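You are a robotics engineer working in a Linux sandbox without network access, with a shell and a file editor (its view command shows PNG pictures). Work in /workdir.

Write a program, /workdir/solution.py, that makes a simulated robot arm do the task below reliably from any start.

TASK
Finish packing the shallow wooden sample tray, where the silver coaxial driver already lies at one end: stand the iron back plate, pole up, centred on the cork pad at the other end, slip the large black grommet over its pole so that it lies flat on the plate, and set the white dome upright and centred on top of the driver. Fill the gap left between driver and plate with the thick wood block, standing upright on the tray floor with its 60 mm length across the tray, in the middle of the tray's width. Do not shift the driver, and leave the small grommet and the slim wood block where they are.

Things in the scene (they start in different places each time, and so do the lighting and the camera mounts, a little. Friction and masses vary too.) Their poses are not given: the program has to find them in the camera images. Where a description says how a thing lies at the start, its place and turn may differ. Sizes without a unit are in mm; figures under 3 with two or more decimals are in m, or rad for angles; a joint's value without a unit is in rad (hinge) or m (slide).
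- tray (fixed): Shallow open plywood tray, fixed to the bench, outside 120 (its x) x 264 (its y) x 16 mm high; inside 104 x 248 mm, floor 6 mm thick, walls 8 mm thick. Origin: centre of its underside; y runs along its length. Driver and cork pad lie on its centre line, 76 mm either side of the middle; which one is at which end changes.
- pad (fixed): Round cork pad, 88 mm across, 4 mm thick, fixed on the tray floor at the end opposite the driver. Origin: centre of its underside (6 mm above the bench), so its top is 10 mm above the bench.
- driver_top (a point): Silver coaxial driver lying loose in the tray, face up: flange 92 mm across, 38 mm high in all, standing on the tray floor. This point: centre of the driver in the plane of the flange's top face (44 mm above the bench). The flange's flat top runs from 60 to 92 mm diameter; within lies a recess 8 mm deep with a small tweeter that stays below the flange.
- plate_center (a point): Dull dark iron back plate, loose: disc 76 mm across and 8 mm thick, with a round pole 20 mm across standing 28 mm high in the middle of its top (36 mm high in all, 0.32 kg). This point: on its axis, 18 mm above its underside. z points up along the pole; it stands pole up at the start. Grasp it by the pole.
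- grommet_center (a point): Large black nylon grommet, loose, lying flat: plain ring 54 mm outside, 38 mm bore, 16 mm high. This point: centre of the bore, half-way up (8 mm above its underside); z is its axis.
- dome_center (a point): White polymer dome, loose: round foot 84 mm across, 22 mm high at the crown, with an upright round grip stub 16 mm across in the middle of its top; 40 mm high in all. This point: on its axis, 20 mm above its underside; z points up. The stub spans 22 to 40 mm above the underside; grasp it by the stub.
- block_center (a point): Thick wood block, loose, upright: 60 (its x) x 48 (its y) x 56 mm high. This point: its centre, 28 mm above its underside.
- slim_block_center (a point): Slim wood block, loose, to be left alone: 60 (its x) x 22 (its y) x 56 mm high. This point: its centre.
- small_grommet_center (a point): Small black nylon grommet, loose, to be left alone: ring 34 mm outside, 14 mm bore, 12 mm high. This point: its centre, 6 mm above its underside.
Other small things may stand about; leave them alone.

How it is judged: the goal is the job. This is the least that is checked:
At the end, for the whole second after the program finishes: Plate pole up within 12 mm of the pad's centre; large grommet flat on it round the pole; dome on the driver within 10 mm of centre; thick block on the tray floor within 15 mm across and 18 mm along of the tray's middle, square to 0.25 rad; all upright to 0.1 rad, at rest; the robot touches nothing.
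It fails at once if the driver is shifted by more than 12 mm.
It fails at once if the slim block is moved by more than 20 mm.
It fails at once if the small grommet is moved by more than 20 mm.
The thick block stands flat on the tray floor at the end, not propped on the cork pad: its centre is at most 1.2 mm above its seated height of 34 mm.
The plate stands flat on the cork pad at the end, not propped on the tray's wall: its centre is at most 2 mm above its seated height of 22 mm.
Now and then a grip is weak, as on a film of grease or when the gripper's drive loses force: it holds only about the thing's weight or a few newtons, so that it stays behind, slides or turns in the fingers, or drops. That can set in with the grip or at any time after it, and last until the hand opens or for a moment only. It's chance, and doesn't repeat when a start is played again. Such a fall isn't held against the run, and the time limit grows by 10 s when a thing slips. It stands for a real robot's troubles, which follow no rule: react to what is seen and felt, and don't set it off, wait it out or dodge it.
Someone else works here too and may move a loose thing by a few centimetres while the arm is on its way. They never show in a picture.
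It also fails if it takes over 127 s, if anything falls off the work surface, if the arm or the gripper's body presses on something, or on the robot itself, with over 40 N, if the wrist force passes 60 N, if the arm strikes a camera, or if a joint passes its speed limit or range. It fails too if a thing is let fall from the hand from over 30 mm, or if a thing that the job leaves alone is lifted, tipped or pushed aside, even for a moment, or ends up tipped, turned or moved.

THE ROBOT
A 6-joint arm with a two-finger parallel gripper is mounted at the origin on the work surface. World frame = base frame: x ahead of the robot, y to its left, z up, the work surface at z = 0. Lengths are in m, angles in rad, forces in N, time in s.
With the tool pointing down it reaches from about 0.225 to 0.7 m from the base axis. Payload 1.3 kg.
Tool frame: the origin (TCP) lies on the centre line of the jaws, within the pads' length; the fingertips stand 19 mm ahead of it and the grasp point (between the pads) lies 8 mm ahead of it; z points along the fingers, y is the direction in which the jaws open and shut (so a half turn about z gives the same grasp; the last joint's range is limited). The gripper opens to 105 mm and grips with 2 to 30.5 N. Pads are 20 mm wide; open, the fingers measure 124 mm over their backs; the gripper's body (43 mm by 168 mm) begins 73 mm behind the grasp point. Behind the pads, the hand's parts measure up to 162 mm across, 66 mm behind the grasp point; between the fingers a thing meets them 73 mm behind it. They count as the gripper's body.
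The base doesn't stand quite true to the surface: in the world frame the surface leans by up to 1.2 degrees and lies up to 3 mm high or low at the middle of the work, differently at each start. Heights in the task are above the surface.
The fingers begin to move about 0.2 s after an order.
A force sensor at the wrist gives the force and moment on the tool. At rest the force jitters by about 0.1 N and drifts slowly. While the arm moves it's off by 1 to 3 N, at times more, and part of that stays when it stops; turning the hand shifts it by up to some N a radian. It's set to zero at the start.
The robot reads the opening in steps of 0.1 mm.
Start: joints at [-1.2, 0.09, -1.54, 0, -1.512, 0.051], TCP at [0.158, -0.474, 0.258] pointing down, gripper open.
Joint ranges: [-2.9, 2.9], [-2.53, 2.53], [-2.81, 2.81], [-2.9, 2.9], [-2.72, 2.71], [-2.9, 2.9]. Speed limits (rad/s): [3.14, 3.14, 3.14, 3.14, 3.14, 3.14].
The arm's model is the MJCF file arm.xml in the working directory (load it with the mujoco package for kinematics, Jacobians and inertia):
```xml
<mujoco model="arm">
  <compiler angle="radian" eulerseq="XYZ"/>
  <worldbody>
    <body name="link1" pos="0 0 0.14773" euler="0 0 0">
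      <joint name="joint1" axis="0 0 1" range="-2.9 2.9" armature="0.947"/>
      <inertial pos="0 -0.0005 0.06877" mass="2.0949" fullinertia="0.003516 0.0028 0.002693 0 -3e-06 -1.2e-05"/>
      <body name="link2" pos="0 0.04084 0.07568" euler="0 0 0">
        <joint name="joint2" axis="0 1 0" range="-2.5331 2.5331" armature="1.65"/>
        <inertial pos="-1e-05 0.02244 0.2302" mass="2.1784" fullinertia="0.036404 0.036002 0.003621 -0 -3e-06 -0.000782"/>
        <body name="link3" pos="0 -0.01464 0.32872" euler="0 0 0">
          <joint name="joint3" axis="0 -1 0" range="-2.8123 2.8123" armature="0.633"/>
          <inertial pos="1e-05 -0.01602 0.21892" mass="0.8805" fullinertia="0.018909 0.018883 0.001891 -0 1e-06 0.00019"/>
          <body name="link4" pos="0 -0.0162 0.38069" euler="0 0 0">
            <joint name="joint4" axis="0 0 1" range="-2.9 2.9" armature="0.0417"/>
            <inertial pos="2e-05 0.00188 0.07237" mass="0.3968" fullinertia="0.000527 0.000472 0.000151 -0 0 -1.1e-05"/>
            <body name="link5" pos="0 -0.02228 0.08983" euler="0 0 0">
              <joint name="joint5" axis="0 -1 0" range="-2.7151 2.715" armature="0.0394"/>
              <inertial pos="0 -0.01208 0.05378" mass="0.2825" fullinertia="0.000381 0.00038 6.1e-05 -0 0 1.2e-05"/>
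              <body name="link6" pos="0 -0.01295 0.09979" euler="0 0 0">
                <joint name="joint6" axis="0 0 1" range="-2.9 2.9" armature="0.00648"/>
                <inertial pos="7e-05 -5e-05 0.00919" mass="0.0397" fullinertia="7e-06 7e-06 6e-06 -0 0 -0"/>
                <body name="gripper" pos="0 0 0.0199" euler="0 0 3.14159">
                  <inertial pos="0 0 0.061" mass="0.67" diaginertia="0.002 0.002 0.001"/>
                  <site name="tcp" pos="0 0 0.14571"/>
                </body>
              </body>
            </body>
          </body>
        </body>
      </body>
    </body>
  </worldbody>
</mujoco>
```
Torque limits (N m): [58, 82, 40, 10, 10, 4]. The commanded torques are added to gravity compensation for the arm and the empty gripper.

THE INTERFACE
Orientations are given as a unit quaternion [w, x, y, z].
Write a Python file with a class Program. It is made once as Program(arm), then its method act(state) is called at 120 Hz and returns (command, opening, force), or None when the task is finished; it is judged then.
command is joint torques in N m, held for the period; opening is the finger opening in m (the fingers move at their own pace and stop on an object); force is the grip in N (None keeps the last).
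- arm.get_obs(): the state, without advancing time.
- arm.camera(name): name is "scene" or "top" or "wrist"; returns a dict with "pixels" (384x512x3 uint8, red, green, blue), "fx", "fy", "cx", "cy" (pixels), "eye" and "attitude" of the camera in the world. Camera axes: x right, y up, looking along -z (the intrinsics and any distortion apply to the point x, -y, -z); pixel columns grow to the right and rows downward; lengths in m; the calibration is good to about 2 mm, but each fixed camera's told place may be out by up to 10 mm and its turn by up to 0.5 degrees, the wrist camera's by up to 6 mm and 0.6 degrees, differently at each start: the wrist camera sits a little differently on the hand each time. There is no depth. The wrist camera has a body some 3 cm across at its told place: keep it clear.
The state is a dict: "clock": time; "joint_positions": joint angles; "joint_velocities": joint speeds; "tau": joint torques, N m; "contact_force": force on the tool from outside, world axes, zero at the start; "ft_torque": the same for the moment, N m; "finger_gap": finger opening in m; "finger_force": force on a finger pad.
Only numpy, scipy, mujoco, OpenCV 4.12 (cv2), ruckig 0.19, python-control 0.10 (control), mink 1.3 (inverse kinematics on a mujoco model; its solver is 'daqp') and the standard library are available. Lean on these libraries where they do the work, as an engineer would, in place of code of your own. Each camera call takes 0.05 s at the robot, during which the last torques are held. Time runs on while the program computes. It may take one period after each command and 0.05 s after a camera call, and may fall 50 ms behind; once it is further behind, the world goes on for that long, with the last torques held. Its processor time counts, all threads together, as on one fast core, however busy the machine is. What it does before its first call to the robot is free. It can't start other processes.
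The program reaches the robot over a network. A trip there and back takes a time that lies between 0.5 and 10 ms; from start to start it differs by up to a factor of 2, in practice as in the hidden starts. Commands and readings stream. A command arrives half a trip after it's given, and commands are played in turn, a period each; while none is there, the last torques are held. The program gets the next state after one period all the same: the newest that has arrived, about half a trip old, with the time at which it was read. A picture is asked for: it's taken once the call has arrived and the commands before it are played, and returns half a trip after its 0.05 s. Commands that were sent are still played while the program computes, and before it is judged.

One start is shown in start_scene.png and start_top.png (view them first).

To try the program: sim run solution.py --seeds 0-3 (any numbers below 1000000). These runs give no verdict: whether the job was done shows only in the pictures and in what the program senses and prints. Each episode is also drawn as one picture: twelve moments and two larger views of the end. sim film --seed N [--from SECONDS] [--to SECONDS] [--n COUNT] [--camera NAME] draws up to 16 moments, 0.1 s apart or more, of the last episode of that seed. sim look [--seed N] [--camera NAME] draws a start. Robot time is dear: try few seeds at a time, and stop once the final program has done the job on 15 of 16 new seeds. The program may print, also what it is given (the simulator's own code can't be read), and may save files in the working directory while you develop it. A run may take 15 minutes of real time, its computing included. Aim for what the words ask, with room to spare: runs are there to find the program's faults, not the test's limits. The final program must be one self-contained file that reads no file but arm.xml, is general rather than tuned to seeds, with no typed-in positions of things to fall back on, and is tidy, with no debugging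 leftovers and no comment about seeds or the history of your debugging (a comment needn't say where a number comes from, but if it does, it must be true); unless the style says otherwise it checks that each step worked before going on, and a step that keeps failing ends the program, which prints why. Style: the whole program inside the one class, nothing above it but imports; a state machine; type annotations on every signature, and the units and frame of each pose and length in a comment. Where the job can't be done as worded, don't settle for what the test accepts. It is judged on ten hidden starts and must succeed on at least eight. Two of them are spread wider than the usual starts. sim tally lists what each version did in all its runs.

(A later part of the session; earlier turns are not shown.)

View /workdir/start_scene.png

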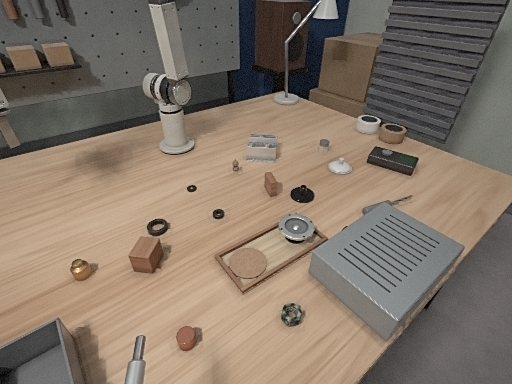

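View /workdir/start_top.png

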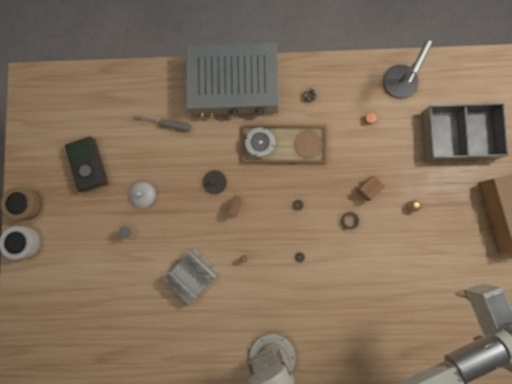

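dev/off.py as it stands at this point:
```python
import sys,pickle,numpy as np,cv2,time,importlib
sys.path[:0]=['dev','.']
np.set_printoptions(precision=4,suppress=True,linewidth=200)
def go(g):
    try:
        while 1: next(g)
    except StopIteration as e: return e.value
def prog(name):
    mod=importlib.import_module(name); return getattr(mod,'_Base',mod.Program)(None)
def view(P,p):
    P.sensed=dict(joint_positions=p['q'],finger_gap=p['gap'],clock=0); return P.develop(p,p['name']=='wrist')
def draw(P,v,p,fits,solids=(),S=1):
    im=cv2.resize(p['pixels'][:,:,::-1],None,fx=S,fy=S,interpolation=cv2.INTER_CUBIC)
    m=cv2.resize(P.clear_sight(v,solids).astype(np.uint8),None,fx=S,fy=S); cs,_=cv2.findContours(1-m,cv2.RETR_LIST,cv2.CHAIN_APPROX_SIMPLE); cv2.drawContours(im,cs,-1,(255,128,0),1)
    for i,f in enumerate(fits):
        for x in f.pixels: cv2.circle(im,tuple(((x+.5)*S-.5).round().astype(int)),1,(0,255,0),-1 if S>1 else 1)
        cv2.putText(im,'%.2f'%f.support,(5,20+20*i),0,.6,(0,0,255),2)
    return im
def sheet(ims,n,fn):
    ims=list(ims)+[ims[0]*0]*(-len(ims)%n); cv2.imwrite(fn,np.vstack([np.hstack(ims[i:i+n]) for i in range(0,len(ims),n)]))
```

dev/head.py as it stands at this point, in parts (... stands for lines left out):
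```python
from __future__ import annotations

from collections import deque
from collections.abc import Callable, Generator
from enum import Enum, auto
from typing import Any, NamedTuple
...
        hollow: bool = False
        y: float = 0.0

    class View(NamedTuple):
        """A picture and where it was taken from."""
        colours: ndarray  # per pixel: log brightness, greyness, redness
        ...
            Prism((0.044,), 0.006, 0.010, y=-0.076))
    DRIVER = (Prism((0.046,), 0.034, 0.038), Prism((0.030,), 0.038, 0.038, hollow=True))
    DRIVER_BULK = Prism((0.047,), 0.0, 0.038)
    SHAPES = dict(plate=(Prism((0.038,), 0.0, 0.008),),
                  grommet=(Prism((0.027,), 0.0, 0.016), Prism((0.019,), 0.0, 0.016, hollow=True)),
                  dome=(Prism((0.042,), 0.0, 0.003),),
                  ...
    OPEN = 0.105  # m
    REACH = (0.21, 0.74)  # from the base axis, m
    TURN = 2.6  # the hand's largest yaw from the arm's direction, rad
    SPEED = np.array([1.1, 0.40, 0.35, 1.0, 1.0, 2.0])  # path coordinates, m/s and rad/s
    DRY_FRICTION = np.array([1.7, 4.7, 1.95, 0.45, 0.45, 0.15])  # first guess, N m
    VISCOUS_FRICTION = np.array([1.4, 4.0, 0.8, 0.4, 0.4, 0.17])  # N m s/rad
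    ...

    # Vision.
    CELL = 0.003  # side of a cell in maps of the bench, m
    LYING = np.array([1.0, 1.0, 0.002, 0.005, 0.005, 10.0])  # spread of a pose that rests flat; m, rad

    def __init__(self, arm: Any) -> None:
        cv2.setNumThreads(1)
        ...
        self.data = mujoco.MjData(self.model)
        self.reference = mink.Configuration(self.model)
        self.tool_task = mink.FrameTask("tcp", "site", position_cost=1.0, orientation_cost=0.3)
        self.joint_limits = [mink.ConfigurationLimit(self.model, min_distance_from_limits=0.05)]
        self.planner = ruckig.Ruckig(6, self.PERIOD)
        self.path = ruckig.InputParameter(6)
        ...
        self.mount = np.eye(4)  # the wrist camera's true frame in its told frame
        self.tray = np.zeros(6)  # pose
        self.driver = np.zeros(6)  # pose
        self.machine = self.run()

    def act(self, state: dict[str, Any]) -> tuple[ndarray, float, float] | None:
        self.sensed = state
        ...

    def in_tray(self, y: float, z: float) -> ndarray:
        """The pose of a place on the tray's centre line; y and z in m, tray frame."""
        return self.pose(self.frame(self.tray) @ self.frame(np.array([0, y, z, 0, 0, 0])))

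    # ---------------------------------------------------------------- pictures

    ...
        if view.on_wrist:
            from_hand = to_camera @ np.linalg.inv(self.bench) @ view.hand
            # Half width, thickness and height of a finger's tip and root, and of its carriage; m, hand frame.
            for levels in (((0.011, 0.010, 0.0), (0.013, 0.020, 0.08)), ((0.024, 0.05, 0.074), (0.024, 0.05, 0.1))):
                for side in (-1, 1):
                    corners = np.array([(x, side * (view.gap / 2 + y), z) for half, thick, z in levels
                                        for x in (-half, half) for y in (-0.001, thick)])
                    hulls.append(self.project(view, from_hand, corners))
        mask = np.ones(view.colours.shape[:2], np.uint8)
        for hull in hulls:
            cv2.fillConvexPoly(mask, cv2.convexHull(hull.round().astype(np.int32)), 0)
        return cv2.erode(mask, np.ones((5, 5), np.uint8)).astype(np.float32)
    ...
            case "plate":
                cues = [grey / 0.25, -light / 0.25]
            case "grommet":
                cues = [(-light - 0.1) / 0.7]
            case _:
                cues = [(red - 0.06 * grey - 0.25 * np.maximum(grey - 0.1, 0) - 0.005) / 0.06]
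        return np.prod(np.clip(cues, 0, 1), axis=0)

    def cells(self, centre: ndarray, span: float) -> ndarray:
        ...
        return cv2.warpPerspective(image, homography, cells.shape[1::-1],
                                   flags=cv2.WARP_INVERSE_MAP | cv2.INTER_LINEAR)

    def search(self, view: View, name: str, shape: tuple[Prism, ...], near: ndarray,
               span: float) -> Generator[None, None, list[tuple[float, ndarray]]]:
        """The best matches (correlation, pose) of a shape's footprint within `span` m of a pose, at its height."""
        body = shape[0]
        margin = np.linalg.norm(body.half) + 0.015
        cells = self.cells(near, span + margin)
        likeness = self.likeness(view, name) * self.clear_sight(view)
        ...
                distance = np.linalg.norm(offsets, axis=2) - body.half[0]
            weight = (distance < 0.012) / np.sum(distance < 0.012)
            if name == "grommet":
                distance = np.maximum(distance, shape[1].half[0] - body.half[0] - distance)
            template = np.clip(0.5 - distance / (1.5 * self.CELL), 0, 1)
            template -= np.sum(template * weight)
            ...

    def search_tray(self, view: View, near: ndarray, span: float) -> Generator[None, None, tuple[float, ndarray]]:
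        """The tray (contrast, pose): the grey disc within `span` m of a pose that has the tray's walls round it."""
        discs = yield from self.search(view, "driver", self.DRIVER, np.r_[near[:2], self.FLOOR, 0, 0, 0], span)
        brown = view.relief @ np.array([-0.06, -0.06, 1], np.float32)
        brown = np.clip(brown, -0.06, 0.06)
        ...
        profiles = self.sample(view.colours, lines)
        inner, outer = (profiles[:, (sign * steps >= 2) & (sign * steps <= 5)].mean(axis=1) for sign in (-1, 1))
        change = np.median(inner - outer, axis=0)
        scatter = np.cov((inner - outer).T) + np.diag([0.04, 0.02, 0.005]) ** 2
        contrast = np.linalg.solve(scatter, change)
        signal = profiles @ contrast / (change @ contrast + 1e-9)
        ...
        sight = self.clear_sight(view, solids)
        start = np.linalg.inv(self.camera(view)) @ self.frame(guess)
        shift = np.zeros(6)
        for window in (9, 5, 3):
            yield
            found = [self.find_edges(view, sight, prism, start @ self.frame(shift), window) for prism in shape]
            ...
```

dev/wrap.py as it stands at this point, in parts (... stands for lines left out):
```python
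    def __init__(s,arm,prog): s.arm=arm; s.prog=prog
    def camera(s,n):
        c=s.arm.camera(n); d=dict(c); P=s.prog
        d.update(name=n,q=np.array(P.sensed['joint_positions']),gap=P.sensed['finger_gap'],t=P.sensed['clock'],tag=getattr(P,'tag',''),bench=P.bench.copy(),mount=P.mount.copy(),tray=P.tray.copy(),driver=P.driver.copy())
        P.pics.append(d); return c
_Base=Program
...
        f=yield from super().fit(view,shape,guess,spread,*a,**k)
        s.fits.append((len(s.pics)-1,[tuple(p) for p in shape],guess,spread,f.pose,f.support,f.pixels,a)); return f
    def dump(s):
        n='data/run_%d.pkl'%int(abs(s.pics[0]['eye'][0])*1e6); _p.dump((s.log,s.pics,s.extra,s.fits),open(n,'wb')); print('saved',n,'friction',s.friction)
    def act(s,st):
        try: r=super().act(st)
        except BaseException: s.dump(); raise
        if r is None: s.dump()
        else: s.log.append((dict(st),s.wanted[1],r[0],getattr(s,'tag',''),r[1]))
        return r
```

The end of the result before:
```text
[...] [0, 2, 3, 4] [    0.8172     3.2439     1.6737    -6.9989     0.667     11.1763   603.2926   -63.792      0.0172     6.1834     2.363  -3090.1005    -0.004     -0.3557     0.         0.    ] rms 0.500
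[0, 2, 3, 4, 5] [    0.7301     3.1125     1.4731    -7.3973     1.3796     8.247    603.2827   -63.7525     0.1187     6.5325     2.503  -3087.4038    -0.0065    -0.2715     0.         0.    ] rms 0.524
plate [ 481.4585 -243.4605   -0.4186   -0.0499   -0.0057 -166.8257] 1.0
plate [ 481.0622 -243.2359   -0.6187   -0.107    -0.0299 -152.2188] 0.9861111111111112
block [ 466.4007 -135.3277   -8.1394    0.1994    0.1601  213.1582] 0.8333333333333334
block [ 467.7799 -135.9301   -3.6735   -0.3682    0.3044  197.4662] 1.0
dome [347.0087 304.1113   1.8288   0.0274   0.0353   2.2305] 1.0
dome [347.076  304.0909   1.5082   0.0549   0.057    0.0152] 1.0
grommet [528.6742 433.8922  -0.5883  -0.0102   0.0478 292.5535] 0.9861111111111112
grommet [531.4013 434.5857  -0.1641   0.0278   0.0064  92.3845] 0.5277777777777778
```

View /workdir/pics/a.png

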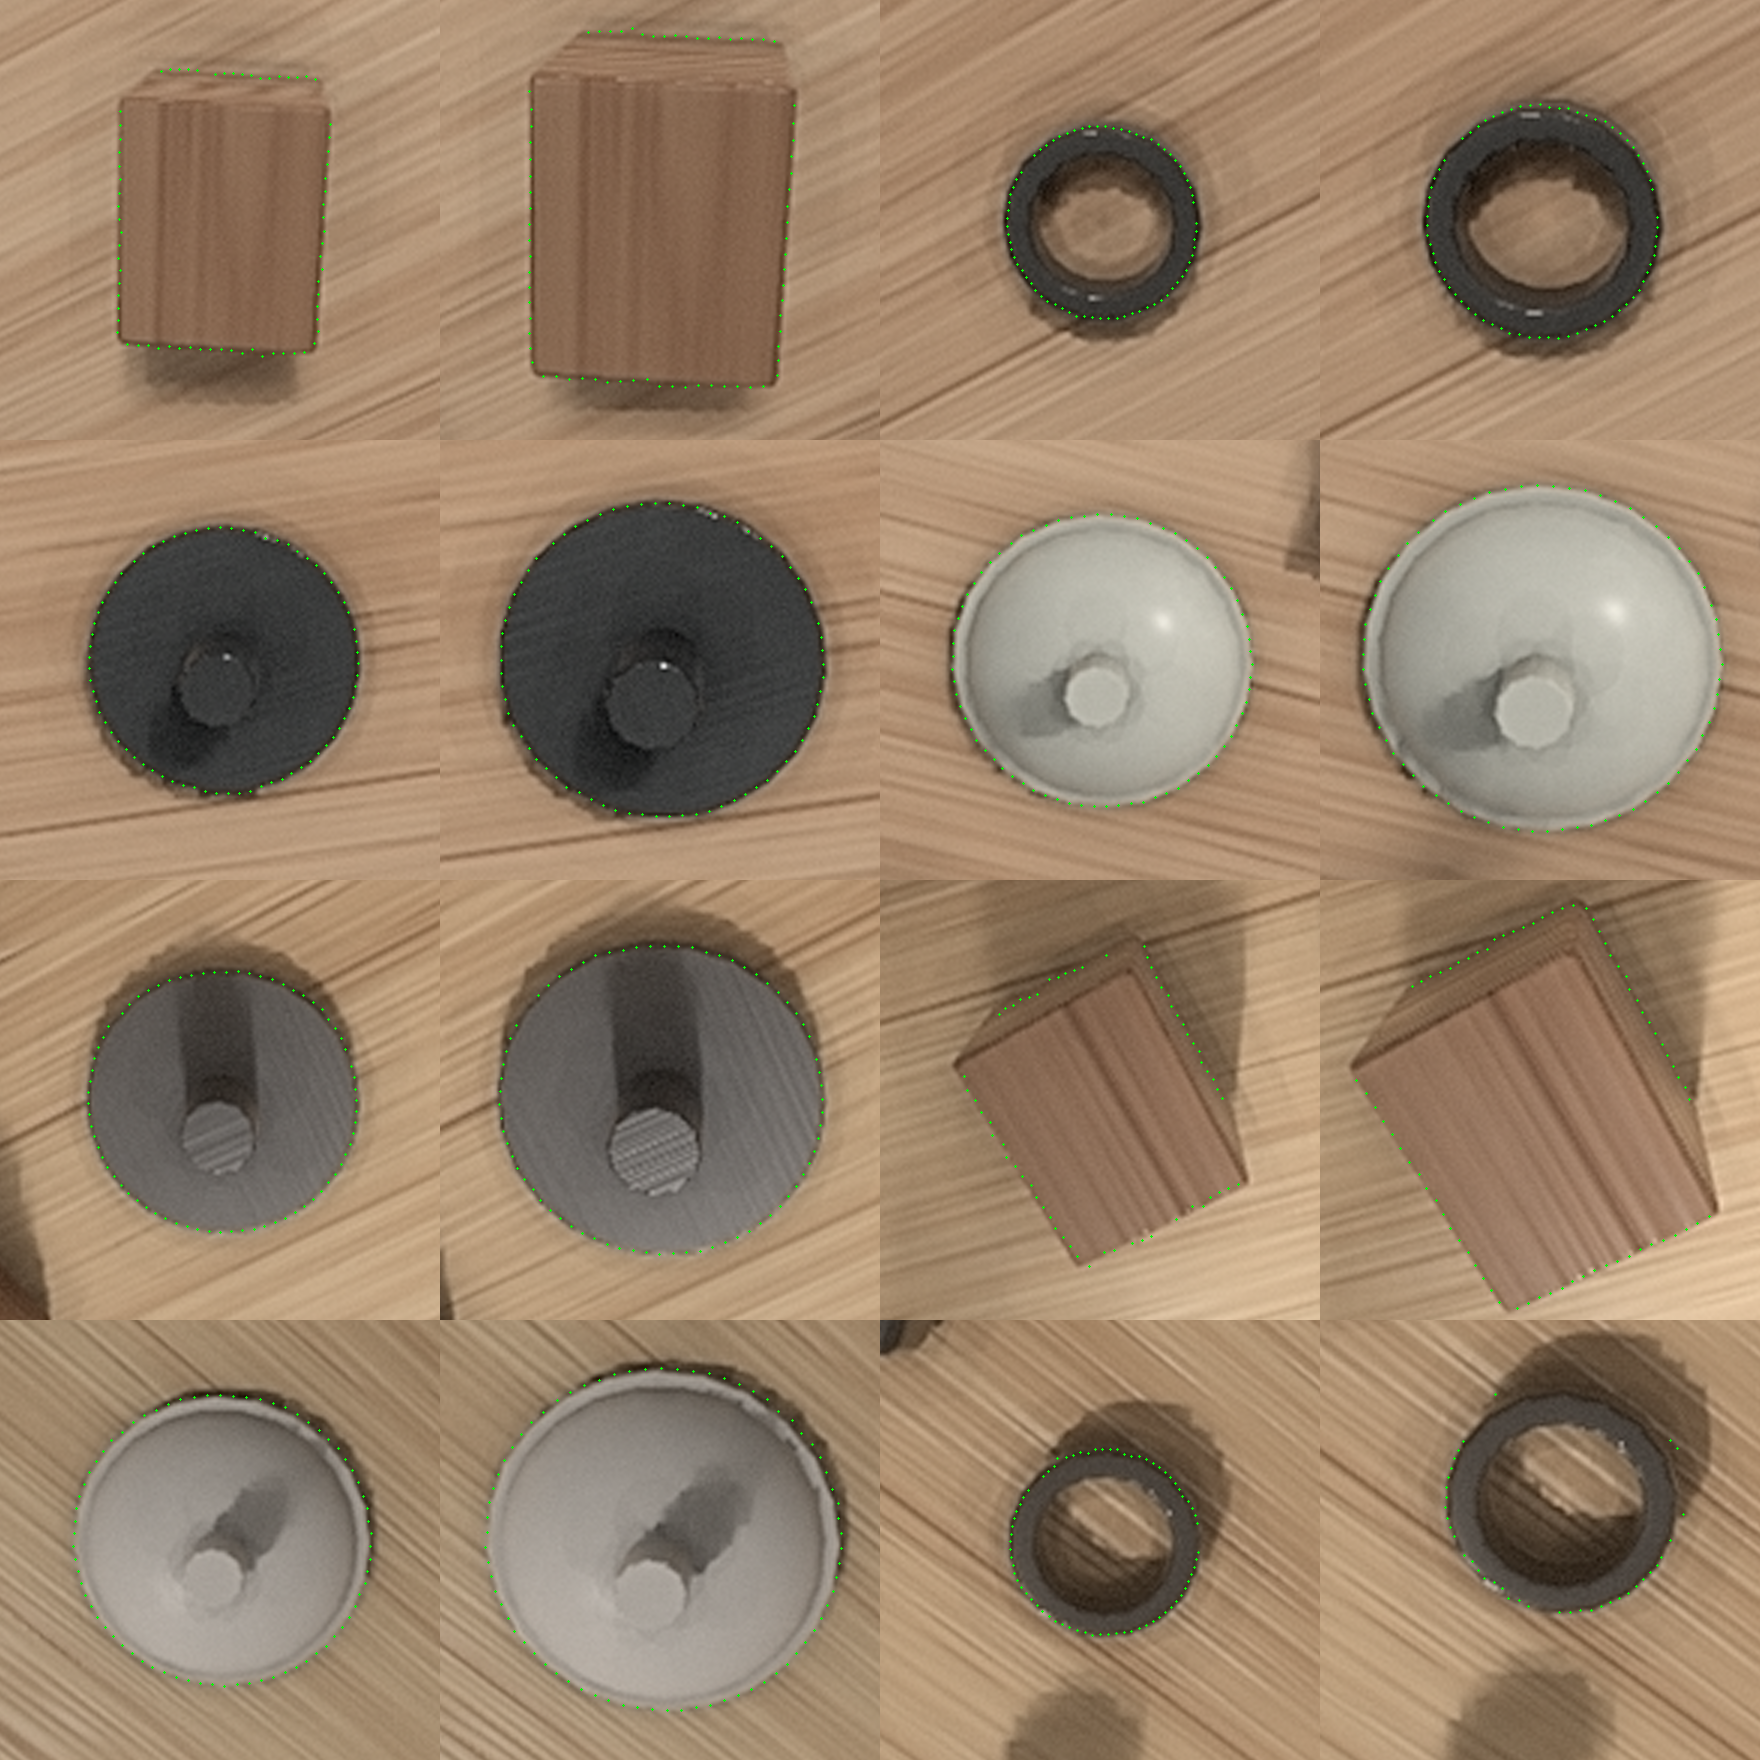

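```bash
cd /workdir; cat > dev/states.py <<'E'
    # ---------------------------------------------------------------- the state machine

    def run(self) -> Generator[None, None, None]:
        while self.state not in (self.State.DONE, self.State.FAILED):
            self.state = yield from getattr(self, self.state.name.lower())()
        yield from self.rise()
        yield from self.settle()
        self.report("the tray is packed" if self.state is self.State.DONE else "giving up")

    def report(self, message: str) -> None:
        print(f"{self.sensed['clock']:6.1f} s  {message}")

    def retry(self, why: str, state: State) -> State:
        """Note a step that failed. Go on with `state`, unless the same part has failed too often."""
        self.report(f"{self.name}: {why}")
        self.failures[self.name] += 1
        return state if self.failures[self.name] <= self.RETRIES else self.State.FAILED

    def survey(self) -> Generator[None, None, State]:
        """From the start pose, find the tray and the unpacked parts roughly in the top camera's picture."""
        if self.home is None:
            self.home = self.hand()
            view = yield from self.look()
            self.eye = np.linalg.inv(view.hand) @ view.told
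        else:
            yield from self.rise()
            yield from self.move(self.home)
        view = yield from self.look("top")
        ahead = np.array([self.REACH[1] / 2, 0, 0, 0, 0, 0])
        if not self.calibrated:
            contrast, self.tray = yield from self.search_tray(view, ahead, self.REACH[1])
            self.driver = self.in_tray(self.END, self.FLOOR)
            if contrast < 0.03:
                return self.retry("not in the top picture", self.State.SURVEY)
        for name in self.PARTS.keys() - self.packed:
            matches = yield from self.search(view, name, ahead, self.REACH[1])
            taken = [self.driver] + ([] if self.calibrated else [self.in_tray(-self.END, 0)])
            self.leads[name] = [pose for score, pose in matches
                                if score > 0.4 and all(self.apart(pose, place) > 0.04 for place in taken)][:2]
        self.map_cells = self.cells(ahead, self.REACH[1])
        self.map = self.flatten(view, self.likeness(view, "clutter"), self.map_cells, 0.02)
        return self.State.CHOOSE if self.calibrated else self.State.CALIBRATE

    def calibrate(self) -> Generator[None, None, State]:
        """Look at the tray from several sides; solve for it, the driver, the bench and the camera's mount."""
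        sightings = []
        for yaw, distance, roll, pitch in self.CALIBRATION_VIEWS:
            yield from self.move(self.viewpoint(self.tray, self.facing(self.tray) + yaw, distance, roll, pitch))
            view = yield from self.look()
            _, guess = yield from self.search_tray(view, self.driver, 0.05)
            bulk = self.solid(self.DRIVER_BULK, self.shifted(guess, y=self.END, z=self.FLOOR))
            tray = yield from self.fit(view, self.TRAY, guess, self.UNCALIBRATED, (bulk,))
            driver = yield from self.fit(view, self.DRIVER, self.shifted(tray.pose, y=self.END, z=self.FLOOR),
                                         self.LYING)
            if min(tray.support, driver.support) > 0.65:
                sightings.append((view, tray, driver))
                self.tray = tray.pose * (1, 1, 0, 0, 0, 1)
                self.driver = self.in_tray(self.END, self.FLOOR)
        if len(sightings) < len(self.CALIBRATION_VIEWS) - 1:
            return self.retry("not seen well enough by the wrist camera", self.State.SURVEY)

        def residuals(unknowns: ndarray) -> ndarray:
            """The unknowns: mount pose, tray pose in the world, the driver's x and y in the tray frame."""
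            mount, tray = self.frame(unknowns[:6]), self.frame(unknowns[6:12])
            driver = tray @ self.frame(np.r_[unknowns[12:], self.FLOOR, 0, 0, 0])
            misses = [self.misses(view, np.linalg.inv(view.told @ mount) @ frame, *fit[2:])
                      for view, *fits in sightings for fit, frame in zip(fits, (tray, driver))]
            return np.r_[0.3 * np.concatenate(misses), unknowns[:6] / 0.005]

        solution = least_squares(residuals, np.r_[np.zeros(6), self.tray, 0, self.END], method="lm",
                                 xtol=1e-5, ftol=1e-4)
        if np.std(solution.fun) / 0.3 > 1.5:
            return self.retry("the calibration views disagree", self.State.SURVEY)
        self.mount = self.frame(solution.x[:6])
        self.tray = solution.x[6:12] * (1, 1, 0, 0, 0, 1)
        self.bench = self.frame(solution.x[6:12]) @ np.linalg.inv(self.frame(self.tray))
        self.driver = self.shifted(self.tray, *solution.x[12:], z=self.FLOOR)
        self.calibrated = True
        return self.State.CHOOSE

    def choose(self) -> Generator[None, None, State]:
        """Take up the first part that isn't packed yet."""
        yield
        waiting = [name for name in self.PARTS if name not in self.packed]
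        if not waiting:
            return self.State.DONE
        self.name = waiting[0]
        return self.State.FIND

    def find(self) -> Generator[None, None, State]:
        """Look down on the part's likeliest place, measure its pose and choose the grip."""
        if not self.leads[self.name]:
            return self.retry("not found", self.State.SURVEY)
        lead = self.leads[self.name].pop(0)
        yield from self.rise()
        self.opening = self.OPEN
        yield from self.move(self.viewpoint(lead * (1, 1, 0, 1, 1, 1), np.arctan2(lead[1], lead[0]), 0.29))
        view = yield from self.look()
        fit = yield from self.locate(view, lead, 0.11)
        if fit.support < self.SEEN:
            return self.State.FIND
        self.poses[self.name] = fit.pose
        if self.is_seated(self.name, fit.pose):
            self.packed.add(self.name)
            return self.State.CHOOSE
        self.grip_pose = self.best_grip(view, fit.pose)
        return self.State.APPROACH

    def approach(self) -> Generator[None, None, State]:
        """Hover over the part and make sure that it still lies where it was seen."""
        known = self.poses[self.name]
        self.leads[self.name].insert(0, known)
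        yield from self.move(self.hover())
        view = yield from self.look()
        fit = yield from self.locate(view, known, 0.02)
        if fit.support < self.SEEN or self.apart(fit.pose, known) > 0.006:
            return self.retry("no longer where it was seen", self.State.FIND)
        self.poses[self.name] = fit.pose
        self.grip_pose[:2] += fit.pose[:2] - known[:2]
        return self.State.GRIP

    def grip(self) -> Generator[None, None, State]:
        """Lower the fingers round the part, close them and lift it."""
        part = self.PARTS[self.name]
        self.opening = part.width + 2 * part.play
        yield from self.move(self.hover())
        yield from self.wait(1.0, lambda: self.sensed["finger_gap"] < self.opening + 0.004)
        clear = yield from self.lower(self.grip_pose, part.height - part.tips + 0.004, 0.06)
        if not clear and self.hand()[2] > self.grip_pose[2] + 0.003:
            yield from self.move(self.hover())
            return self.retry("the fingers met something on the way down", self.State.FIND)
        self.opening, self.squeeze = 0.0, part.squeeze
        yield from self.wait(0.3)
        yield from self.wait(0.8, lambda: self.sensed["finger_force"] > 0.7 * part.squeeze)
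        yield from self.wait(0.1)
        if abs(self.sensed["finger_gap"] - part.width) > 0.003:
            yield from self.let_go(max(self.sensed["finger_gap"], part.width))
            return self.retry("the fingers didn't close on it", self.State.FIND)
        centre = np.linalg.inv(self.frame(self.hand())) @ self.frame(self.poses[self.name])[:, 3]
        self.held = np.array([centre[0], 0, centre[2], 0, 0, 0])
        self.goal = self.seat(self.name)
        self.clear_map(self.poses[self.name], part.shape[0].half[-1] + 0.03)
        lifted = self.hand()
        lifted[2] = self.CARRY_HEIGHT + part.tips
        if not (yield from self.move(lifted, 0.6, stop=self.lost)):
            return self.dropped()
        return self.State.CARRY

    def carry(self) -> Generator[None, None, State]:
        """Bring the part near its goal, see how it sits in the hand, and bring it over the goal."""
        stop = self.hand_for(self.goal)
        stop[:3] = *self.stopover(), self.CARRY_HEIGHT - self.held[2]
        if not (yield from self.move(stop, 0.7, stop=self.lost)):
            return self.dropped()
        view = yield from self.look()
        yield from self.measure_hold(view)
        over = self.hand_for(self.goal)
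        over[2] += self.CARRY_HEIGHT - self.goal[2]
        if not (yield from self.move(over, 0.7, stop=self.lost)):
            return self.dropped()
        return self.State.SET_DOWN

    def set_down(self) -> Generator[None, None, State]:
        """Lower the part until it rests on something; let go only if that is its goal."""
        part = self.PARTS[self.name]
        resting = self.hand_for(self.goal)
        yield from self.lower(resting - (0, 0, 0.005, 0, 0, 0), 0.02, 0.02, self.lost)
        if self.lost():
            return self.dropped()
        excess = self.hand()[2] - resting[2]
        if excess > 0.0025:
            view = yield from self.look()
            yield from self.measure_hold(view)
            excess = self.hand()[2] - self.hand_for(self.goal)[2]
        if excess > 0.0025 and self.goal is not self.poses[self.name]:
            if self.failures[self.name] % 2:
                self.goal = self.poses[self.name]
            if not (yield from self.move(np.r_[resting[:2], self.CARRY_HEIGHT - self.held[2], resting[3:]], 0.6,
                                         stop=self.lost)):
                return self.dropped()
            return self.retry(f"came to rest {excess * 1000:.0f} mm too high", self.State.CARRY)
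        yield from self.let_go(part.width)
        self.poses[self.name] = self.goal
        self.packed.add(self.name)
        return self.State.CHECK

    def check(self) -> Generator[None, None, State]:
        """Look at the whole tray: any part that isn't on its seat goes back on the list."""
        yield from self.rise()
        self.opening = self.OPEN
        yield from self.move(self.viewpoint(self.tray, self.facing(self.tray), 0.29, pitch=-0.2))
        view = yield from self.look()
        state = self.State.CHOOSE
        for name in [name for name in self.PARTS if name in self.packed]:
            fit = yield from self.fit(view, self.PARTS[name].shape, self.seat(name), self.LYING)
            off = self.apart(fit.pose, self.seat(name))
            self.report(f"{name}: {off * 1000:.1f} mm from its seat, {fit.support:.0%} of its outline seen")
        return state

    # ---------------------------------------------------------------- handling

    def seat(self, name: str) -> ndarray:
        """The pose that a part should have in the end."""
        match name:
            case "plate":
                return self.in_tray(-self.END, 0.010)
            case "grommet":
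                return self.shifted(self.poses["plate"], z=0.008)
            case "dome":
                return self.shifted(self.driver, z=0.038)
            case _:  # midway between the pad's edge and the driver's, its length across the tray
                return self.in_tray(-0.001, self.FLOOR) + (0, 0, 0, 0, 0, np.pi / 2)

    def is_seated(self, name: str, pose: ndarray) -> bool:
        seat = self.seat(name)
        square = name != "block" or abs(self.wrap(pose[5] - seat[5], np.pi)) < 0.08
        return bool(self.apart(pose, seat) < 0.005 and np.hypot(*pose[3:5]) < 0.08 and square)

    def ground(self, pose: ndarray) -> float:
        """The height (m above the bench) of the surface under a pose."""
        across, along = (np.linalg.inv(self.frame(self.tray)) @ self.frame(pose))[:2, 3]
        if self.apart(pose, self.driver) < 0.04:
            return self.seat("dome")[2]
        if self.name != "plate" and "plate" in self.packed and self.apart(pose, self.poses["plate"]) < 0.035:
            return self.seat("grommet")[2]
        if np.hypot(across, along + self.END) < 0.044:
            return self.seat("plate")[2]
        return self.FLOOR if abs(across) < 0.06 and abs(along) < 0.132 else 0.0

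    def locate(self, view: View, near: ndarray, span: float) -> Generator[None, None, Fit]:
        """The best fit of the current part within `span` m of a pose: lying flat or, failing that, leaning."""
        shape = self.PARTS[self.name].shape
        matches = yield from self.search(view, self.name, np.r_[near[:2], self.ground(near), 0, 0, 0], span)
        guesses = [np.r_[pose[:2], self.ground(pose), pose[3:]] for score, pose in matches[:2] if score > 0.35]
        fits = []
        for spread in (self.LYING, self.LEANING):
            for guess in guesses + [near]:
                fits.append((yield from self.fit(view, shape, guess, spread)))
                if fits[-1].support > 0.85:
                    return fits[-1]
        return max(fits, key=lambda fit: fit.support - 0.5 * np.hypot(*fit.pose[3:5]))

    def best_grip(self, view: View, pose: ndarray) -> ndarray:
        """The hand pose on the current part that keeps the fingers and the gripper's body clearest of clutter."""
        part = self.PARTS[self.name]
        own = self.solid(self.Prism(tuple(np.add(part.shape[0].half, 0.002)), 0, part.shape[0].high), pose)
        clutter = cv2.blur(self.likeness(view, "clutter") * self.clear_sight(view, (own,)), (9, 9))
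        to_camera = np.linalg.inv(self.camera(view))
        # Points (m, hand frame) that the fingers sweep on their way down, and points under the body's ends.
        inside = part.width / 2 + part.play
        fingers = np.array([[(x, side * (inside + y), z) for x in (-0.014, 0, 0.014) for side in (-1, 1)
                             for y in (0, 0.01, 0.02) for z in (0, 0, 0.025, 0.05)]])
        body = np.array([[(x, y, 0.075) for x in (-0.025, 0.025) for y in (-0.09, -0.07, 0.07, 0.09)]])
        step = np.pi if len(part.shape[0].half) == 2 else np.pi / 12
        grips = []
        for yaw in np.arange(0, 2 * np.pi, step):
            hand = self.frame(pose) @ self.frame(np.array([0, 0, part.tips, 0, 0, yaw]))
            crowding = [self.sample(clutter, self.project(view, to_camera @ hand, points)).mean()
                        for points in (fingers, body)]
            turn = self.coordinates(hand)[5]
            if abs(turn) < self.TURN:
                grips.append((crowding[0] + 0.15 * crowding[1] + 0.01 * turn ** 2, self.pose(hand)))
        return min(grips, key=lambda grip: grip[0])[1]

    def hover(self) -> ndarray:
        """The hand pose from which the fingers go straight onto the current part."""
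        part = self.PARTS[self.name]
        return self.shifted(self.grip_pose, z=max(0.085 - self.grip_pose[2], part.height - part.tips + 0.025))

    def hand_for(self, pose: ndarray) -> ndarray:
        """The hand pose that gives the held part this pose, or one that looks the same."""
        is_round = len(self.PARTS[self.name].shape[0].half) == 1
        azimuth = np.arctan2(pose[1], pose[0])
        if is_round:
            yaw = self.facing(pose) if self.goal is not self.poses[self.name] else self.grip_pose[5]
        else:
            turn = np.clip(self.coordinates(self.hand_in_world())[5], -0.9, 0.9)
            yaw = azimuth + turn + self.wrap(pose[5] - azimuth - turn, np.pi)
        return self.pose(self.frame(np.r_[pose[:3], 0, 0, yaw]) @ np.linalg.inv(self.frame(self.held)))

    def measure_hold(self, view: View) -> Generator[None, None, None]:
        """Update the held part's pose in the hand if the picture shows that it has slid or turned."""
        hand = np.linalg.inv(self.bench) @ view.hand
        fits = []
        for slide, pitch in itertools.product((0, -0.008, -0.016, 0.008), (0, 0.25, -0.25, 0.5, -0.5)):
            guess = self.pose(hand @ self.frame(np.array([0, 0, slide, 0, pitch, 0])) @ self.frame(self.held))
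            fits.append((yield from self.fit(view, self.PARTS[self.name].shape, guess, self.HELD)))
            if fits[-1].support > 0.85:
                break
        fit = max(fits, key=lambda fit: fit.support)
        seen = self.pose(np.linalg.inv(hand) @ self.frame(fit.pose)) * (1, 0, 1, 0, 1, 0)
        print("hold", self.name, len(fits), round(fit.support, 2), (seen - self.held) * 1000, self.held * 1000)
        if fit.support > self.SEEN and np.any(np.abs(seen - self.held) > (0.003, 1, 0.005, 1, 0.09, 1)):
            self.report(f"{self.name}: has moved in the fingers")
            self.held = seen

    def stopover(self) -> ndarray:
        """A place (x, y; m, bench frame) near the goal by way of which the part passes over the least clutter."""
        start, goal = (np.array([np.arctan2(pose[1], pose[0]), np.hypot(*pose[:2])]) for pose in (self.hand(), self.goal))
        places = self.cells(self.goal, 0.18)[::5, ::5].reshape(-1, 2)
        radii = np.linalg.norm(places, axis=1)
        allowed = (np.linalg.norm(places - self.goal[:2], axis=1) > 0.09) & (radii > 0.3) & (radii < max(start[1], goal[1]))
        polar = np.c_[np.arctan2(places[:, 1], places[:, 0]), radii][allowed]
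        share = np.linspace(0, 1, 25)[:, None, None]
        route = np.concatenate([start + share * (polar - start), polar + share * (goal - polar)])
        route = route[..., 1:] * np.dstack([np.cos(route[..., 0]), np.sin(route[..., 0])])
        crowding = self.sample(cv2.blur(self.map, (31, 31)), (route - self.map_cells[0, 0]) / self.CELL)
        lengths = np.linalg.norm(np.diff(route, axis=0), axis=2)
        cost = np.sum(lengths * (0.05 + crowding[1:]), axis=0) + 0.15 * crowding[len(share)]
        return places[allowed][cost.argmin()]

    def clear_map(self, pose: ndarray, radius: float) -> None:
        """Mark the bench as free within `radius` m of a pose."""
        centre = np.round((pose[:2] - self.map_cells[0, 0]) / self.CELL).astype(int)
        cv2.circle(self.map, centre.tolist(), round(radius / self.CELL), 0, -1)

    def lower(self, pose: ndarray, creep: float, speed: float,
              stop: Callable[[], bool] = bool) -> Generator[None, None, bool]:
        """Lower the hand to a pose, the last `creep` m at `speed` m/s. False if a touch or `stop` halted it."""
        for target, sink, limit in ((self.shifted(pose, z=creep), 0.12, 7.0), (pose, speed, 4.0)):
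            yield from self.wait(0.06)
            rest = np.mean(self.forces, axis=0)[2]
            if not (yield from self.move(target, 0.6, sink,
                                         lambda: stop() or np.mean(self.forces, axis=0)[2] - rest > limit)):
                self.halt()
                return False
        return True

    def let_go(self, width: float) -> Generator[None, None, None]:
        """Open the fingers a little wider than `width` m."""
        self.opening = min(width + 2 * self.PARTS[self.name].play, self.OPEN)
        yield from self.wait(1.5, lambda: self.sensed["finger_gap"] > self.opening - 0.002)

    def rise(self) -> Generator[None, None, None]:
        """Go straight up to the height at which the hand travels."""
        pose = self.hand()
        if pose[2] < self.TRAVEL_HEIGHT - 0.01:
            yield from self.move(np.r_[pose[:2], self.TRAVEL_HEIGHT, pose[3:]], 0.8)

    def lost(self) -> bool:
        """Whether the fingers have closed on nothing."""
        return bool(self.sensed["finger_gap"] < self.PARTS[self.name].width - 0.005)

    def dropped(self) -> State:
        """The part has left the fingers: it is sought under the hand first."""
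        self.leads[self.name].insert(0, self.hand() * (1, 1, 0, 0, 0, 1))
        return self.retry("slipped out of the fingers", self.State.FIND)

    def facing(self, pose: ndarray) -> float:
        """The hand's yaw (rad, bench frame) at a pose with the jaws along the tray and the camera outwards."""
        azimuth = np.arctan2(pose[1], pose[0])
        return azimuth + self.wrap(self.tray[5] - azimuth, np.pi)

    def viewpoint(self, target: ndarray, yaw: float, distance: float, roll: float = 0.0,
                  pitch: float = 0.0) -> ndarray:
        """The hand pose that shows a pose's origin from `distance` m, just above the picture's middle."""
        hand = np.array([0, 0, 0, roll, pitch, yaw])
        spot = self.frame(hand) @ self.eye @ np.array([0, -0.13 * distance, distance, 1])
        hand[:3] = target[:3] - spot[:3]
        return hand

E
python - <<'E'
h=open('dev/head.py').read()
def rep(a,b):
    global h
    assert h.count(a)==1,(a,h.count(a)); h=h.replace(a,b)
rep("from collections import deque\n","import itertools\nfrom collections import Counter, deque\n")
rep('''    class View(NamedTuple):''','''    class Part(NamedTuple):
        """A thing to pack and how it is gripped; m, part frame."""
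        shape: tuple[Program.Prism, ...]
        height: float
        width: float  # between the fingers
        play: float  # between it and each finger before they close
        tips: float  # height of the fingertips
        squeeze: float  # N

    class View(NamedTuple):''')
a=h.index("    SHAPES = dict"); b=h.index("    END = ")
h=h[:a]+'''    PARTS = dict(plate=Part((Prism((0.038,), 0.0, 0.008),), 0.036, 0.020, 0.012, 0.012, 30.0),
                 grommet=Part((Prism((0.027,), 0.0, 0.016),), 0.016, 0.054, 0.006, 0.004, 20.0),
                 dome=Part((Prism((0.042,), 0.0, 0.003),), 0.040, 0.016, 0.012, 0.0245, 25.0),
                 block=Part((Prism((0.024, 0.030), 0.0, 0.056),), 0.056, 0.060, 0.006, 0.024, 25.0))
    BORE = 0.019  # the grommet's inner radius, m
'''+h[b:]
rep("    SPEED = np.array([1.1, 0.40, 0.35, 1.0, 1.0, 2.0])","    TRAVEL_HEIGHT = 0.125  # of the fingertips above the bench, m\n    CARRY_HEIGHT = 0.095  # of a held part's underside above the bench, m\n    RETRIES = 7  # failed steps allowed for each part\n    SPEED = np.array([1.1, 0.35, 0.35, 1.0, 1.0, 1.8])")
rep('''    LYING = np.array([1.0, 1.0, 0.002, 0.005, 0.005, 10.0])  # spread of a pose that rests flat; m, rad
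''','''    SEEN = 0.7  # share of its outline that a thing must show to count as found
    SHADOW = np.array([0.5, 0.08, 0.0])  # how the colour channels change across the edge of a shadow
    # How far a pose may be from its guess; m and rad, part frame.
    LYING = np.array([1.0, 1.0, 0.0005, 0.003, 0.003, 1.0])
    LEANING = np.array([1.0, 1.0, 0.01, 0.3, 0.3, 1.0])
    HELD = np.array([0.005, 0.001, 0.01, 0.01, 0.2, 0.02])
    UNCALIBRATED = np.array([1.0, 1.0, 0.02, 0.03, 0.03, 1.0])
    # Yaw from facing the tray (rad), distance (m), roll and pitch of the hand (rad).
    CALIBRATION_VIEWS = ((1.57, 0.38, 0.0, -0.28), (0.0, 0.30, 0.35, -0.2), (0.0, 0.30, 0.0, 0.12),
                         (0.0, 0.30, -0.35, -0.2), (-1.57, 0.38, 0.0, 0.0))
''')
rep('''min_distance_from_limits=0.05)]''','''min_distance_from_limits=0.05),
                             mink.VelocityLimit(self.model, {f"joint{i}": 2.6 for i in range(1, 7)})]''')
rep('''        self.machine = self.run()
''','''        self.eye = np.eye(4)  # the wrist camera's told frame in the hand frame
        self.home: ndarray | None = None  # the hand's pose at the start, out of the top camera's way
        self.calibrated = False
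        self.map = np.empty((0, 0))  # clutter on the bench, 0 to 1 for each cell
        self.map_cells = np.empty((0, 0, 2))  # m, bench frame
        self.leads: dict[str, list[ndarray]] = {}  # poses near which each part may lie, likeliest first
        self.poses: dict[str, ndarray] = {}  # where each part was last seen
        self.packed: set[str] = set()
        self.failures: Counter[str] = Counter()
        self.name = "tray"  # the thing being dealt with
        self.grip_pose = np.zeros(6)  # the hand's pose when gripping it
        self.held = np.zeros(6)  # its pose in the hand frame
        self.goal = np.zeros(6)  # the pose that it is being taken to
        self.state = self.State.SURVEY
        self.machine = self.run()
''')
rep('''        return self.pose(self.frame(self.tray) @ self.frame(np.array([0, y, z, 0, 0, 0])))
''','''        return self.shifted(self.tray, y=y, z=z)

    def shifted(self, pose: ndarray, x: float = 0.0, y: float = 0.0, z: float = 0.0) -> ndarray:
        """A pose moved along its own axes, m."""
        return np.r_[(self.frame(pose) @ (x, y, z, 1))[:3], pose[3:]]

    @staticmethod
    def apart(first: ndarray, second: ndarray) -> float:
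        """The distance between two poses in plan, m."""
        return float(np.linalg.norm(first[:2] - second[:2]))
''')
rep('''                cues = [(-light - 0.1) / 0.7]
            case _:
                cues = [(red - 0.06 * grey - 0.25 * np.maximum(grey - 0.1, 0) - 0.005) / 0.06]
''','''                cues = [(-light - 0.1) / 0.7, (grey + 0.3) / 0.35 if view.on_wrist else np.ones_like(grey)]
            case "block":
                cues = [(red - 0.06 * grey - 0.25 * np.maximum(grey - 0.1, 0) - 0.005) / 0.06]
            case _:  # anything but the bench
                cues = [np.max([(grey - 0.1) / 0.15, (np.abs(red) - 0.012) / 0.02, (-light - 0.5) / 0.4], axis=0)]
''')
rep('''    def search(self, view: View, name: str, shape: tuple[Prism, ...], near: ndarray,
               span: float) -> Generator[None, None, list[tuple[float, ndarray]]]:
        """The best matches (correlation, pose) of a shape's footprint within `span` m of a pose, at its height."""
        body = shape[0]
''','''    def search(self, view: View, name: str, near: ndarray,
               span: float) -> Generator[None, None, list[tuple[float, ndarray]]]:
        """The best matches (correlation, pose) of a thing's footprint within `span` m of a pose, at its height."""
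        body = self.DRIVER[0] if name == "driver" else self.PARTS[name].shape[0]
''')
rep("shape[1].half[0] - body.half[0]","self.BORE - body.half[0]")
rep('''"driver", self.DRIVER, np.r_''','''"driver", np.r_''')
rep("np.diag([0.04, 0.02, 0.005]) ** 2","np.outer(self.SHADOW, self.SHADOW) + np.diag([0.04, 0.02, 0.005]) ** 2")
rep("for window in (9, 5, 3):","for window in (9, 6, 4, 3):")
rep("((0.024, 0.05, 0.074), (0.024, 0.05, 0.1))","((0.022, 0.05, 0.077), (0.022, 0.05, 0.1))")
rep("        mask = np.ones(view.colours.shape[:2], np.uint8)\n","""            palm = np.array(list(itertools.product((-0.022, 0.022), (-0.084, 0.084), (0.084, 0.1))))
            hulls.append(self.project(view, from_hand, palm))
        mask = np.ones(view.colours.shape[:2], np.uint8)
""")
open('solution.py','w').write(h.replace('#STATES\n',open('dev/states.py').read()))
E
cat > dev/mk.sh <<'E'
cd /workdir; cat solution.py dev/wrap.py > dev/logged.py
E
sed -i "s/getattr(P,'tag','')/P.state.name+':'+P.name/; s/getattr(s,'tag','')/s.state.name+':'+s.name/; s/abs(s.pics\[0\]\['eye'\]\[0\])/abs(s.pics[1]['eye'][0])/" dev/wrap.py
sh dev/mk.sh
cat > dev/t3.py <<'E'
from off import *
for fn in sys.argv[1:]:
    log,pics,ex,_=pickle.load(open(fn,'rb')); P=prog('solution'); 
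    for p in pics[2:8]:
        v=view(P,p); P.tray=ex['tray']; sc,P.tray=go(P.search_tray(v,P.in_tray(.076,0),.04)); d=P.in_tray(.076,.006); so=(P.solid(P.DRIVER_BULK,d),)
        f=go(P.fit(v,P.TRAY,P.tray,P.UNCALIBRATED,so)); f2=go(P.fit(v,P.DRIVER,P.shifted(f.pose,y=.076,z=.006),P.LYING)); print(f.pose,f.support,f2.support)
    P.driver=d
    for p in pics[8:]:
        v=view(P,p); P.name=p['tag']; f=go(P.locate(v,ex['g'][P.name],.11)); print(P.name,f.pose*1000,f.support,P.best_grip(v,f.pose))
E
python dev/t3.py data/run_172273.pkl data/run_172279.pkl
```

```text
[ 0.6307 -0.0468 -0.0012 -0.0036  0.0023 -0.0592] 0.9774011299435028 0.9791666666666666
[ 0.6355 -0.0415 -0.0018 -0.002   0.0022 -0.0614] 0.9666666666666667 0.9722222222222222
[ 0.635  -0.0416  0.0011 -0.0035  0.003  -0.0616] 0.9710982658959537 0.8680555555555556
[ 0.6353 -0.0415 -0.0011  0.0104  0.0021 -0.0594] 0.9384615384615385 0.9722222222222222
[ 0.6416 -0.046  -0.0008 -0.007  -0.0016 -0.061 ] 0.9885714285714285 0.9652777777777778
[ 0.635  -0.0416 -0.0009  0.0062  0.0022 -0.0628] 0.9831460674157303 0.9791666666666666
block [ 624.6781 -303.297    -0.0837    0.2059    0.0196 1053.643 ] 0.9722222222222222 [ 0.6247 -0.3033  0.0239  0.0002  0.      1.0536]
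block [ 624.4079 -303.1913   -0.1365    0.252     0.0273 1057.0677] 0.9861111111111112 [ 0.6244 -0.3032  0.0239  0.0003  0.      1.0571]
grommet [ 425.3644 -221.9495   -0.0003    0.0104    0.0065  -24.0924] 1.0 [ 0.4254 -0.2219  0.004   0.      0.     -0.2859]
grommet [ 424.8324 -222.0277   -0.0008    0.0013    0.0204  -10.0181] 1.0 [ 0.4248 -0.222   0.004  -0.      0.     -0.5336]
plate [442.6697 -59.4213  -0.       0.016   -0.0002 -12.1967] 1.0 [ 0.4427 -0.0594  0.012   0.     -0.     -0.0122]
plate [442.3079 -59.6937  -0.0002   0.0163  -0.0091  -6.9283] 1.0 [ 0.4423 -0.0597  0.012   0.     -0.     -0.0069]
dome [534.1783 145.0557   0.0733  -0.0021   0.0728   0.0007] 1.0 [ 0.5342  0.1451  0.0246 -0.      0.0001  0.    ]
dome [533.9213 144.7371   0.115   -0.0015   0.1228   0.0086] 1.0 [0.5339 0.1447 0.0246 0.     0.0001 0.2618]
[ 0.6015 -0.0578  0.0027  0.0068  0.0015 -3.0794] 0.9946524064171123 1.0
[ 0.6085 -0.0624  0.0025  0.0033  0.0024 -3.0798] 0.9668508287292817 0.9930555555555556
[ 0.6087 -0.0623  0.0026  0.0119  0.0033 -3.0813] 0.8844221105527639 1.0
[ 0.6089 -0.0622  0.0012 -0.0024 -0.0013 -3.0795] 0.9122807017543859 0.8680555555555556
[ 0.6051 -0.07    0.0006  0.0147  0.0016 -3.08  ] 0.9639175257731959 0.9930555555555556
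[ 0.6083 -0.0622 -0.0008 -0.0022  0.0002 -3.086 ] 0.8324022346368715 0.9722222222222222
plate [ 486.6346 -244.7487   -0.0002   -0.0182    0.0049   -7.017 ] 1.0 [ 0.4866 -0.2447  0.012  -0.     -0.     -1.316 ]
plate [ 485.8896 -244.5617   -0.0006   -0.0398   -0.0074   -6.8837] 0.9861111111111112 [ 0.4859 -0.2446  0.012  -0.     -0.     -0.0069]
block [ 474.8311 -136.7666   -0.0166    0.0719   -0.0205 1780.1904] 0.8472222222222222 [ 0.4748 -0.1368  0.024  -0.0001  0.     -1.3614]
block [ 474.2664 -136.9592   -0.021     0.1281    0.1207 1775.7505] 0.9722222222222222 [ 0.4743 -0.137   0.024  -0.0001 -0.0001 -1.3658]
dome [350.422  308.6651  -0.       0.01    -0.0013  -2.1995] 1.0 [ 0.3504  0.3087  0.0245  0.     -0.      0.7832]
dome [350.4427 308.3313  -0.       0.0105   0.0043   0.5157] 1.0 [ 0.3504  0.3083  0.0245  0.     -0.      0.7859]
grommet [532.2549 438.5577  -0.0004  -0.0108  -0.0001   7.441 ] 0.9583333333333334 [ 0.5323  0.4386  0.004  -0.      0.      0.7928]
grommet [531.9356 437.9552  -0.0011  -0.0264   0.0006  15.2494] 0.9166666666666666 [ 0.5319  0.438   0.004  -0.      0.      0.5388]
```

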